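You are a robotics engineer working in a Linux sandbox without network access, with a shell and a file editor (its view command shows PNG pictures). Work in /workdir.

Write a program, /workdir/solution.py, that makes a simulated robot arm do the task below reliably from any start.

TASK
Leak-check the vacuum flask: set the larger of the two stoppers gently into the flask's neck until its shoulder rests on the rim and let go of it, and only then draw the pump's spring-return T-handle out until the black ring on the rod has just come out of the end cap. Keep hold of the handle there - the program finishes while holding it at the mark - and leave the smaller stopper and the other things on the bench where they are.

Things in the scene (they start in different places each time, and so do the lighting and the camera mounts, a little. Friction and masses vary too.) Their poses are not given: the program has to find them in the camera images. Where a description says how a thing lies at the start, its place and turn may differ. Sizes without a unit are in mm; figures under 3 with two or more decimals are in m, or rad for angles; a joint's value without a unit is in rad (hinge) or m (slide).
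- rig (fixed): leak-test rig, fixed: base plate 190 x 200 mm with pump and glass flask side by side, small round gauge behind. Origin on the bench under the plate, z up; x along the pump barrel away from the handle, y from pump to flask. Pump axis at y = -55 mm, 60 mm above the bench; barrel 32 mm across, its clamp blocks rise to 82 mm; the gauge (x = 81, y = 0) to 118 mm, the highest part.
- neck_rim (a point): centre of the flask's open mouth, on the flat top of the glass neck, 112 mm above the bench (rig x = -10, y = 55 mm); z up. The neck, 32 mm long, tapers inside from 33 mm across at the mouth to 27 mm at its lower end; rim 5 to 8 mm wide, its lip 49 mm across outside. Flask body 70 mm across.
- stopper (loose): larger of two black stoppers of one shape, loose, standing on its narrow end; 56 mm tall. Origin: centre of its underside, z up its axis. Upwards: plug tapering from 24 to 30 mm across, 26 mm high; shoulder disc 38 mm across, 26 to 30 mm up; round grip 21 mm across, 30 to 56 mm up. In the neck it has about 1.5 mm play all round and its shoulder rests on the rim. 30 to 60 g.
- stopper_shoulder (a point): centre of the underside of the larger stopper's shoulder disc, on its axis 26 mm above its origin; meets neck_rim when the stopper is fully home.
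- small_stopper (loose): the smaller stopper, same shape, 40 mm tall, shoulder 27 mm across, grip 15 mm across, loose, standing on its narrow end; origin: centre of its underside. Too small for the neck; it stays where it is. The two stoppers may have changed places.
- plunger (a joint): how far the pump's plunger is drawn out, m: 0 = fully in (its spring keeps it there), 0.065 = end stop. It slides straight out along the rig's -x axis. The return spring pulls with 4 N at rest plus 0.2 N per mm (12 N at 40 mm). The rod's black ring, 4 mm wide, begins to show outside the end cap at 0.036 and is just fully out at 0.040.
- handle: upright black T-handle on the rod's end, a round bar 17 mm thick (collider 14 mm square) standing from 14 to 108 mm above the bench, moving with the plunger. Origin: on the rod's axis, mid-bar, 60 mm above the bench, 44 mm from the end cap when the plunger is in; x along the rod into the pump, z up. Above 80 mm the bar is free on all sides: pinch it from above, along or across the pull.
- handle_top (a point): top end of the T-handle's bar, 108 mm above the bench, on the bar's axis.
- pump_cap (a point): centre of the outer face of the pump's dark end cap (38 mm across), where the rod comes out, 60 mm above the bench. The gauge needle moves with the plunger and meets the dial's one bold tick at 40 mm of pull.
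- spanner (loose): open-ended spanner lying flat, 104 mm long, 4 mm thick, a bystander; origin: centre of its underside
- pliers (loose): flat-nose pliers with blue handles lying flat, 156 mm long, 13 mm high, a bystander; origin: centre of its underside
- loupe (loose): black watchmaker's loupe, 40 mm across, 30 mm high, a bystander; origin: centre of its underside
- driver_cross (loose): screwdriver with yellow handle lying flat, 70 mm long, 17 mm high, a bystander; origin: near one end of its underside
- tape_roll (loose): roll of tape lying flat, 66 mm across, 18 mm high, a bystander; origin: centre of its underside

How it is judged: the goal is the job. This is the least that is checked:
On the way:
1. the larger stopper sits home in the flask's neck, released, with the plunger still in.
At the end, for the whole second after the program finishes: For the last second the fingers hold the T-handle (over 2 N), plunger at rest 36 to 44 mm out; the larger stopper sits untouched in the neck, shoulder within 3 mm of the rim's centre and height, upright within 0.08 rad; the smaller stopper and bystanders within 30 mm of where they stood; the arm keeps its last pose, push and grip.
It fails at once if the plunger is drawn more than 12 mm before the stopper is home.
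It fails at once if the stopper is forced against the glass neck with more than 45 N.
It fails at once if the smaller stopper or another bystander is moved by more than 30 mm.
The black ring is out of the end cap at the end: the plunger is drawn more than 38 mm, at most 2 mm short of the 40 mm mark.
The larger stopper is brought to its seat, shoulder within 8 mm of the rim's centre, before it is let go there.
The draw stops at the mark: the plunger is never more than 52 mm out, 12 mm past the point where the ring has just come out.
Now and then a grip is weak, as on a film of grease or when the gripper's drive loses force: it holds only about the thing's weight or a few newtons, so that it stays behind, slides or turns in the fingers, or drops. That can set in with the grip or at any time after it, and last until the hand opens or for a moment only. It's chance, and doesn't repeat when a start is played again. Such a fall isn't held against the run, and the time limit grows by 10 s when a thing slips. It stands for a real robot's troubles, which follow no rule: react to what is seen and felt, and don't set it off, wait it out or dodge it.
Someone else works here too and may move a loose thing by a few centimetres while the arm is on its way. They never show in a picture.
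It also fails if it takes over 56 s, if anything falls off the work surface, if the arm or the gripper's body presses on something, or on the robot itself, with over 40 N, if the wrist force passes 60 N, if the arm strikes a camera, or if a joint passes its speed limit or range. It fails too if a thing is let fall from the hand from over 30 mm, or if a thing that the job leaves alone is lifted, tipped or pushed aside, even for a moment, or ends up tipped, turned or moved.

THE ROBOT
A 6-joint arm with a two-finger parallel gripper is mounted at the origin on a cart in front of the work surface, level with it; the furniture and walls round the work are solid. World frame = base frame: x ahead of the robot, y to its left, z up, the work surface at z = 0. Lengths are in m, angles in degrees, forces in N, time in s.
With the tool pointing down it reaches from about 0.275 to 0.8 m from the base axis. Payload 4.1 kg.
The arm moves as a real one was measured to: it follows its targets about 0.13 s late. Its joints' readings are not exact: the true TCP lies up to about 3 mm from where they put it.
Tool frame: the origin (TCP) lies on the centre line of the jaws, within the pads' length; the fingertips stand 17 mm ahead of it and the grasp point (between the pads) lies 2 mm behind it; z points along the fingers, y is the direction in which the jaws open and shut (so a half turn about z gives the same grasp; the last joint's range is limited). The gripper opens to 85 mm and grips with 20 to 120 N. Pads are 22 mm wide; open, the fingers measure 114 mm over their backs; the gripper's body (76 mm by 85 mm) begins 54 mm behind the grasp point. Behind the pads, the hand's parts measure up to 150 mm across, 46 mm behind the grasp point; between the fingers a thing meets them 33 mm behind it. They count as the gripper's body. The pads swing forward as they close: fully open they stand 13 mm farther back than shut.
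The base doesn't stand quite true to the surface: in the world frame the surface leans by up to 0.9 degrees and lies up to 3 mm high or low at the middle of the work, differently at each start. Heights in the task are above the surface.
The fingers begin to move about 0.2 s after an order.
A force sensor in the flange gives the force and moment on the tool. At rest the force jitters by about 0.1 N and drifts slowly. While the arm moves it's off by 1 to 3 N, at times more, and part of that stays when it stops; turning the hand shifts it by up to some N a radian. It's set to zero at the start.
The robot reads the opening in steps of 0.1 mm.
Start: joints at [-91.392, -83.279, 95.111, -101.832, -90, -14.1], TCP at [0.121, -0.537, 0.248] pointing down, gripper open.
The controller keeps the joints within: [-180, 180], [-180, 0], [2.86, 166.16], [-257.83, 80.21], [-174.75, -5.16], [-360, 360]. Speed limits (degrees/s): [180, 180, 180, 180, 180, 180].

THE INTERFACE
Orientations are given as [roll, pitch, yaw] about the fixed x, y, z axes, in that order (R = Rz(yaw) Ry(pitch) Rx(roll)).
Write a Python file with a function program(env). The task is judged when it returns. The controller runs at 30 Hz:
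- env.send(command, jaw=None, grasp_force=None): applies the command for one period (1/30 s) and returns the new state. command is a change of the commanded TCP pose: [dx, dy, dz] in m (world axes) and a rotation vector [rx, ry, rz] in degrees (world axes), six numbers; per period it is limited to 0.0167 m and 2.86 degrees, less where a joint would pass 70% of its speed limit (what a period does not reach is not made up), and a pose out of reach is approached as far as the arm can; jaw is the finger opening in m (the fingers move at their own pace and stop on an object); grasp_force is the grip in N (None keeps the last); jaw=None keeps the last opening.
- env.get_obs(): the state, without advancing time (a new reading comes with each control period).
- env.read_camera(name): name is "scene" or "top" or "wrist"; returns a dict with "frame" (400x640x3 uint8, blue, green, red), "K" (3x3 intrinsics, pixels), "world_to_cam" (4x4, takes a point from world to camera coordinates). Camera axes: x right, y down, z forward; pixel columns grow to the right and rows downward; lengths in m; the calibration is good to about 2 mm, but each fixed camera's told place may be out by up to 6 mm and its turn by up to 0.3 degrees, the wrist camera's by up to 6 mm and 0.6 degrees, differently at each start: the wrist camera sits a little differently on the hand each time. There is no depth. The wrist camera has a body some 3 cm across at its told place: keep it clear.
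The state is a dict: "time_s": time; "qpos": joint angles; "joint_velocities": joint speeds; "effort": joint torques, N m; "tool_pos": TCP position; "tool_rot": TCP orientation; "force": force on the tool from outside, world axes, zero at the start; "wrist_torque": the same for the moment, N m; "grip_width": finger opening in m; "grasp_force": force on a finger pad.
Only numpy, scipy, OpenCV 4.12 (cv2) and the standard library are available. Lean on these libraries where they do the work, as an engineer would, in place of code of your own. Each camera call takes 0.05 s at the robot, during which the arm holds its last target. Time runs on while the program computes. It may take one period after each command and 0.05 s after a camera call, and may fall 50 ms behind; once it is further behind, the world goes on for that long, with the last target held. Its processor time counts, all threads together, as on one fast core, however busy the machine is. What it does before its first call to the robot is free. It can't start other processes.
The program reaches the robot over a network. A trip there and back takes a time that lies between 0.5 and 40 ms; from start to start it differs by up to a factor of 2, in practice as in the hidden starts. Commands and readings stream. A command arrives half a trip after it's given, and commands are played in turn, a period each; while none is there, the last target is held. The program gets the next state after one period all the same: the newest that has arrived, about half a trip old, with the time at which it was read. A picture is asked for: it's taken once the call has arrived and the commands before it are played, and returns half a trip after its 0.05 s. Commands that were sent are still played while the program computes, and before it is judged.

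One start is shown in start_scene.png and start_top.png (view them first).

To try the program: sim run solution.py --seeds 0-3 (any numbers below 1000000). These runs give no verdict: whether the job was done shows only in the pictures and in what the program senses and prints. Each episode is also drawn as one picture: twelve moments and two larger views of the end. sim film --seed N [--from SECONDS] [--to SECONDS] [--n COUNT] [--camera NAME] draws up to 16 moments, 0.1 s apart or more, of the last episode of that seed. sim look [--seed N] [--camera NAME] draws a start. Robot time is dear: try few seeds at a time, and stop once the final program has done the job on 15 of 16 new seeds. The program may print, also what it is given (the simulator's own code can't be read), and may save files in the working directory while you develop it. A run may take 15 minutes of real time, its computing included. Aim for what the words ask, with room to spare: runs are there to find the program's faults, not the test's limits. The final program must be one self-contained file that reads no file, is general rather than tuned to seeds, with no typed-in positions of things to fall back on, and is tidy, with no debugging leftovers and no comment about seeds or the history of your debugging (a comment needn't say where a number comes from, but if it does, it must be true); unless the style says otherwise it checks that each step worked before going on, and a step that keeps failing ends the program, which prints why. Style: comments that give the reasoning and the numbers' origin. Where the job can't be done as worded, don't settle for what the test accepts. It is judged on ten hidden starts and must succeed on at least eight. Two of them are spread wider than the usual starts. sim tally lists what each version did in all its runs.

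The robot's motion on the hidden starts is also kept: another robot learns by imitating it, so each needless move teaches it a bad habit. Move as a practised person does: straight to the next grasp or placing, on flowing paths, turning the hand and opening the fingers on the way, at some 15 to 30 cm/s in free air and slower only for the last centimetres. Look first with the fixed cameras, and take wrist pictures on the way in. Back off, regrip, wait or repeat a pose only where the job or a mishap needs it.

View /workdir/start_scene.png

View /workdir/start_top.png

```bash
cd /workdir; ls -la; sim --help; sim run --help; sim look --help; sim film --help; nproc; python3 -c "import cv2,scipy,numpy;print(cv2.__version__,scipy.__version__,numpy.__version__)"; python3 -c "import matplotlib"
```

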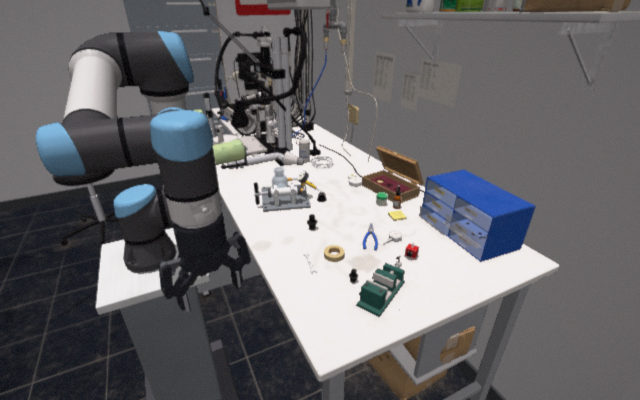

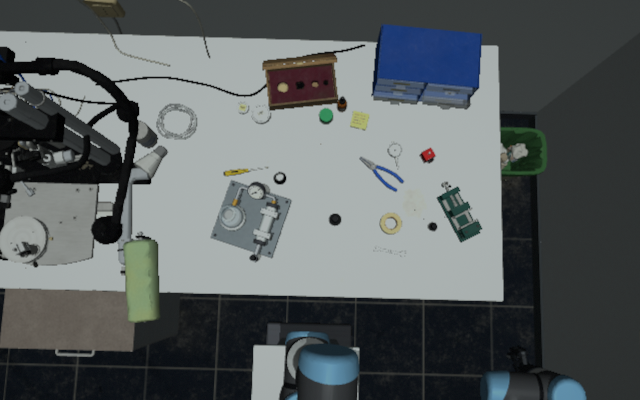

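```text
total 672
drwxr-xr-x  3 agent agent   4096 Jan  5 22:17 .
drwxr-xr-x 23 root  root    4096 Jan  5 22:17 ..
drwxr-xr-x  2 agent agent   4096 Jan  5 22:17 pics
-rw-r--r--  1 agent agent 398663 Jan  1  1970 start_scene.png
-rw-r--r--  1 agent agent 270662 Jan  1  1970 start_top.png
usage: sim [-h] {run,look,film,tally} ...

positional arguments:
  {run,look,film,tally}

options:
  -h, --help            show this help message and exit
usage: sim run [-h] [--seeds SEEDS] [--film] program

positional arguments:
  program

options:
  -h, --help     show this help message and exit
  --seeds SEEDS
  --film
usage: sim look [-h] [--seed SEED] [--camera CAMERA]

options:
  -h, --help       show this help message and exit
  --seed SEED
  --camera CAMERA
usage: sim film [-h] [--seed SEED] [--from START] [--to STOP] [--n N]
                [--camera CAMERA]

options:
  -h, --help       show this help message and exit
  --seed SEED
  --from START
  --to STOP
  --n N
  --camera CAMERA
4
4.12.0 1.16.1 2.3.5
Traceback (most recent call last):
  File "<string>", line 1, in <module>
    import matplotlib
ModuleNotFoundError: No module named 'matplotlib'
```

```bash
cd /workdir; sim look --seed 1; sim look --seed 2 --camera top; sim look --seed 2 --camera wrist; ls pics; sim tally
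```

```text
picture: /workdir/pics/look_1.png
picture: /workdir/pics/look_2.png
picture: /workdir/pics/look_3.png
look_1.png
look_2.png
look_3.png
no runs yet
```

View /workdir/pics/look_1.png

View /workdir/pics/look_2.png

View /workdir/pics/look_3.png

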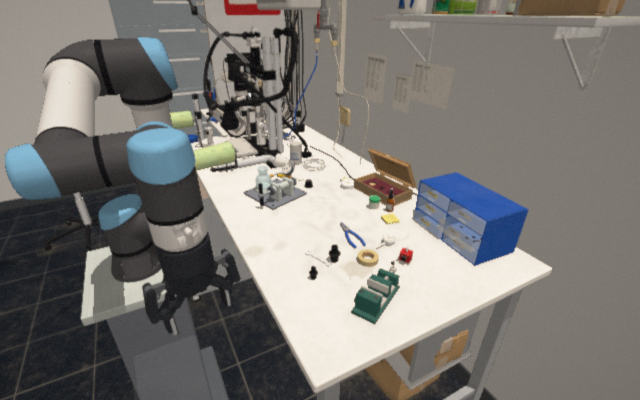

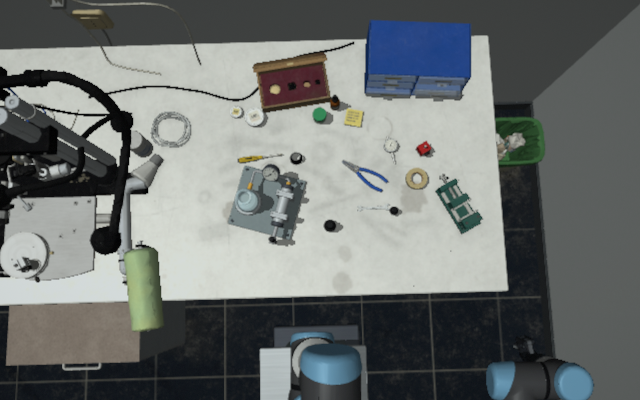

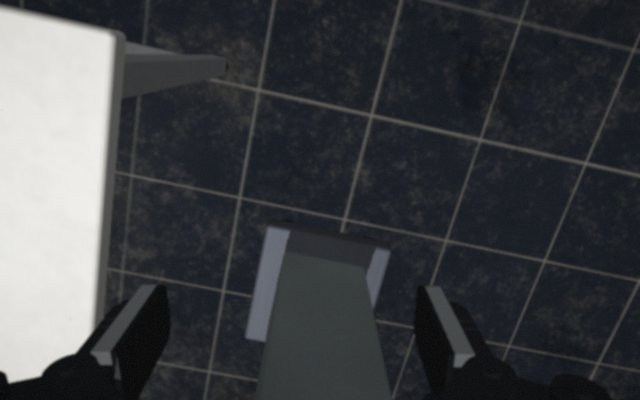

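```bash
cd /workdir; mkdir -p data dev; cat > dev/cap.py <<'E'
import pickle, os, numpy as np
def program(env):
    d={n:env.read_camera(n) for n in ("top","scene","wrist")}
    d['obs']=env.get_obs()
    import hashlib
    h=hashlib.md5(np.asarray(d['top']['world_to_cam']).tobytes()).hexdigest()[:6]
    pickle.dump(d,open(f'/workdir/data/start_{h}.pkl','wb'))
    print(h)
E
time sim run dev/cap.py --seeds 0-11; ls data pics
```

```text
seed 0: ran (1.53 s)
  peaks (forces smoothed over 0.04 s; joint_speed as a share of its limit): {'wrist_N': 0.02, 'joint_speed': 0.0}
  printed:
    e9833b
seed 1: ran (1.57 s)
  peaks (forces smoothed over 0.04 s; joint_speed as a share of its limit): {'wrist_N': 0.04, 'joint_speed': 0.0}
  printed:
    f9dca1
seed 2: ran (1.57 s)
  peaks (forces smoothed over 0.04 s; joint_speed as a share of its limit): {'wrist_N': 0.02, 'joint_speed': 0.0}
  printed:
    c900d2
seed 3: ran (1.56 s)
  peaks (forces smoothed over 0.04 s; joint_speed as a share of its limit): {'wrist_N': 0.02, 'joint_speed': 0.0}
  printed:
    4e13ca
seed 4: ran (1.57 s)
  peaks (forces smoothed over 0.04 s; joint_speed as a share of its limit): {'wrist_N': 0.02, 'joint_speed': 0.0}
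  printed:
    396618
seed 5: ran (1.56 s)
  peaks (forces smoothed over 0.04 s; joint_speed as a share of its limit): {'wrist_N': 0.02, 'joint_speed': 0.0}
  printed:
    7f39ec
seed 6: ran (1.57 s)
  peaks (forces smoothed over 0.04 s; joint_speed as a share of its limit): {'wrist_N': 0.02, 'joint_speed': 0.0}
  printed:
    4d42db
seed 7: ran (1.57 s)
  peaks (forces smoothed over 0.04 s; joint_speed as a share of its limit): {'wrist_N': 0.02, 'joint_speed': 0.0}
  printed:
    c536eb
seed 8: ran (1.55 s)
  peaks (forces smoothed over 0.04 s; joint_speed as a share of its limit): {'wrist_N': 0.01, 'joint_speed': 0.0}
  printed:
    1900ad
seed 9: ran (1.53 s)
  peaks (forces smoothed over 0.04 s; joint_speed as a share of its limit): {'wrist_N': 0.02, 'joint_speed': 0.0}
  printed:
    29f7a0
seed 10: ran (1.55 s)
  peaks (forces smoothed over 0.04 s; joint_speed as a share of its limit): {'wrist_N': 0.03, 'joint_speed': 0.0}
  printed:
    79e4a1
seed 11: ran (1.56 s)
  peaks (forces smoothed over 0.04 s; joint_speed as a share of its limit): {'wrist_N': 0.02, 'joint_speed': 0.0}
  printed:
    07fc5c
12 run
data:
start_07fc5c.pkl
start_1900ad.pkl
start_29f7a0.pkl
start_396618.pkl
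start_4d42db.pkl
start_4e13ca.pkl
start_79e4a1.pkl
start_7f39ec.pkl
start_c536eb.pkl
start_c900d2.pkl
start_e9833b.pkl
start_f9dca1.pkl

pics:
look_1.png
look_2.png
look_3.png

real	0m16.241s
user	0m0.028s
sys	0m0.000s
```

```bash
cd /workdir/data; i=0; for h in e9833b f9dca1 c900d2 4e13ca 396618 7f39ec 4d42db c536eb 1900ad 29f7a0 79e4a1 07fc5c; do mv start_$h.pkl s$i.pkl; i=$((i+1)); done; cd ..
cat > dev/v.py <<'E'
import pickle,numpy as np,cv2
from scipy.spatial.transform import Rotation as R
np.set_printoptions(precision=4,suppress=True)
def ortho(c,z,x0=.25,x1=.8,y0=-.55,y1=.5,res=.0015):
    xs=np.arange(x1,x0,-res); ys=np.arange(y1,y0,-res)
    X,Y=np.meshgrid(xs,ys,indexing='ij')
    P=np.stack([X,Y,0*X+z,0*X+1],-1)@(np.array(c['K'])@np.array(c['world_to_cam'])[:3]).T
    return cv2.remap(c['frame'],(P[...,0]/P[...,2]).astype('f4'),(P[...,1]/P[...,2]).astype('f4'),cv2.INTER_CUBIC)
ims=[]
for i in range(12):
    d=pickle.load(open(f'data/s{i}.pkl','rb'))
    if i<3:
        print(d['obs'])
        for n in('top','scene','wrist'):
            print(n,d[n]['K'],np.linalg.inv(d[n]['world_to_cam']),d[n].keys())
    o=d['obs'];T=np.eye(4);T[:3,:3]=R.from_euler('xyz',o['tool_rot'],degrees=True).as_matrix();T[:3,3]=o['tool_pos']
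    if i<3:print(np.linalg.inv(T)@np.linalg.inv(d['wrist']['world_to_cam']))
    ims.append(ortho(d['top'],0))
cv2.imwrite('pics/a.png',np.vstack([np.hstack(ims[i:i+3]) for i in range(0,12,3)]))
E
python3 dev/v.py
```

View /workdir/pics/a.png

```text
{'time_s': 0.225, 'qpos': array([ -91.3925,  -83.2794,   95.1115, -101.8316,  -90.0002,  -14.1003]), 'joint_velocities': array([ 0.0519,  0.109 ,  0.0611, -0.0051,  0.0518,  0.055 ]), 'effort': array([ -0.1133, -27.6906, -22.731 ,  -2.5303,   0.0032,   0.0022]), 'tool_pos': array([ 0.121 , -0.5365,  0.2483]), 'tool_rot': array([179.9999,   0.0005, -77.2922]), 'force': array([ 0.3286,  0.0393, -0.2335]), 'wrist_torque': array([-0.0062,  0.004 , -0.0057]), 'grasp_force': 0.0, 'grip_width': 0.085396}
top [[547.0069   0.     321.8441]
 [  0.     547.0069 205.0691]
 [  0.       0.       1.    ]] [[ 0.0026 -0.9878  0.1557  0.3366]
 [-1.     -0.0016  0.0067 -0.0385]
 [-0.0064 -0.1557 -0.9878  1.6647]
 [ 0.      0.      0.      1.    ]] dict_keys(['frame', 'K', 'world_to_cam'])
scene [[344.4026   0.     313.3582]
 [  0.     344.4026 201.9109]
 [  0.       0.       1.    ]] [[ 0.8868 -0.2455  0.3915  0.0802]
 [-0.461  -0.4099  0.7871 -1.0187]
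 [-0.0328 -0.8785 -0.4767  0.6789]
 [ 0.      0.      0.      1.    ]] dict_keys(['frame', 'K', 'world_to_cam'])
wrist [[432.1379   0.     317.1356]
 [  0.     432.1379 192.1382]
 [  0.       0.       1.    ]] [[-0.9754 -0.2092 -0.0691  0.1284]
 [-0.2204  0.9266  0.3047 -0.6171]
 [ 0.0003  0.3125 -0.9499  0.3731]
 [ 0.      0.      0.      1.    ]] dict_keys(['frame', 'K', 'world_to_cam'])
[[ 0.0004 -0.9499 -0.3125  0.0803]
 [ 1.      0.0003  0.0004  0.0105]
 [-0.0003 -0.3125  0.9499 -0.1248]
 [ 0.      0.      0.      1.    ]]
{'time_s': 0.25, 'qpos': array([ -91.3925,  -83.2794,   95.1108, -101.8316,  -90.0002,  -14.1009]), 'joint_velocities': array([-0.1084,  0.061 , -0.0454,  0.109 ,  0.0151,  0.0388]), 'effort': array([  0.3755, -28.0635, -22.6765,  -2.5119,   0.021 ,   0.0007]), 'tool_pos': array([ 0.121 , -0.5365,  0.2483]), 'tool_rot': array([179.9997,  -0.0002, -77.2915]), 'force': array([-0.1081,  0.0161, -0.4714]), 'wrist_torque': array([ 0.0028, -0.0132, -0.0015]), 'grasp_force': 0.0, 'grip_width': 0.085396}
top [[547.0069   0.     321.8441]
 [  0.     547.0069 205.0691]
 [  0.       0.       1.    ]] [[-0.0191 -0.9922  0.1235  0.3565]
 [-0.9998  0.0185 -0.0057 -0.0339]
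 [ 0.0034 -0.1236 -0.9923  1.6601]
 [ 0.      0.      0.      1.    ]] dict_keys(['frame', 'K', 'world_to_cam'])
scene [[344.4026   0.     313.3582]
 [  0.     344.4026 201.9109]
 [  0.       0.       1.    ]] [[ 0.8873 -0.2357  0.3963  0.1048]
 [-0.4609 -0.4289  0.7769 -0.9941]
 [-0.0131 -0.872  -0.4892  0.6934]
 [ 0.      0.      0.      1.    ]] dict_keys(['frame', 'K', 'world_to_cam'])
wrist [[432.1379   0.     317.1356]
 [  0.     432.1379 192.1382]
 [  0.       0.       1.    ]] [[-0.9754 -0.2092 -0.0691  0.1284]
 [-0.2204  0.9266  0.3047 -0.6171]
 [ 0.0003  0.3125 -0.9499  0.3731]
 [ 0.      0.      0.      1.    ]] dict_keys(['frame', 'K', 'world_to_cam'])
[[ 0.0004 -0.9499 -0.3125  0.0803]
 [ 1.      0.0003  0.0004  0.0105]
 [-0.0003 -0.3125  0.9499 -0.1248]
 [ 0.      0.      0.      1.    ]]
{'time_s': 0.25, 'qpos': array([ -91.3925,  -83.2794,   95.1108, -101.8322,  -90.0002,  -14.1003]), 'joint_velocities': array([-0.132 ,  0.0659, -0.1701, -0.0979,  0.009 ,  0.2217]), 'effort': array([ -0.2312, -27.609 , -22.742 ,  -2.5257,  -0.0009,   0.0042]), 'tool_pos': array([ 0.121 , -0.5365,  0.2483]), 'tool_rot': array([179.9996,  -0.0008, -77.2922]), 'force': array([-0.0478, -0.2532,  0.0362]), 'wrist_torque': array([ 0.0064, -0.0056, -0.0034]), 'grasp_force': 0.0, 'grip_width': 0.085396}
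top [[547.0069   0.     321.8441]
 [  0.     547.0069 205.0691]
 [  0.       0.       1.    ]] [[-0.0291 -0.9874  0.1556  0.3178]
 [-0.9994  0.0315  0.0129 -0.0603]
 [-0.0176 -0.1551 -0.9877  1.6849]
 [ 0.      0.      0.      1.    ]] dict_keys(['frame', 'K', 'world_to_cam'])
scene [[344.4026   0.     313.3582]
 [  0.     344.4026 201.9109]
 [  0.       0.       1.    ]] [[ 0.8913 -0.2164  0.3984  0.0735]
 [-0.4534 -0.4292  0.7812 -1.0205]
 [ 0.0019 -0.8769 -0.4807  0.6808]
 [ 0.      0.      0.      1.    ]] dict_keys(['frame', 'K', 'world_to_cam'])
wrist [[432.1379   0.     317.1356]
 [  0.     432.1379 192.1382]
 [  0.       0.       1.    ]] [[-0.9754 -0.2092 -0.0691  0.1284]
 [-0.2204  0.9266  0.3047 -0.6171]
 [ 0.0003  0.3125 -0.9499  0.3731]
 [ 0.      0.      0.      1.    ]] dict_keys(['frame', 'K', 'world_to_cam'])
[[ 0.0004 -0.9499 -0.3125  0.0803]
 [ 1.      0.0003  0.0004  0.0105]
 [-0.0003 -0.3125  0.9499 -0.1248]
 [ 0.      0.      0.      1.    ]]
```

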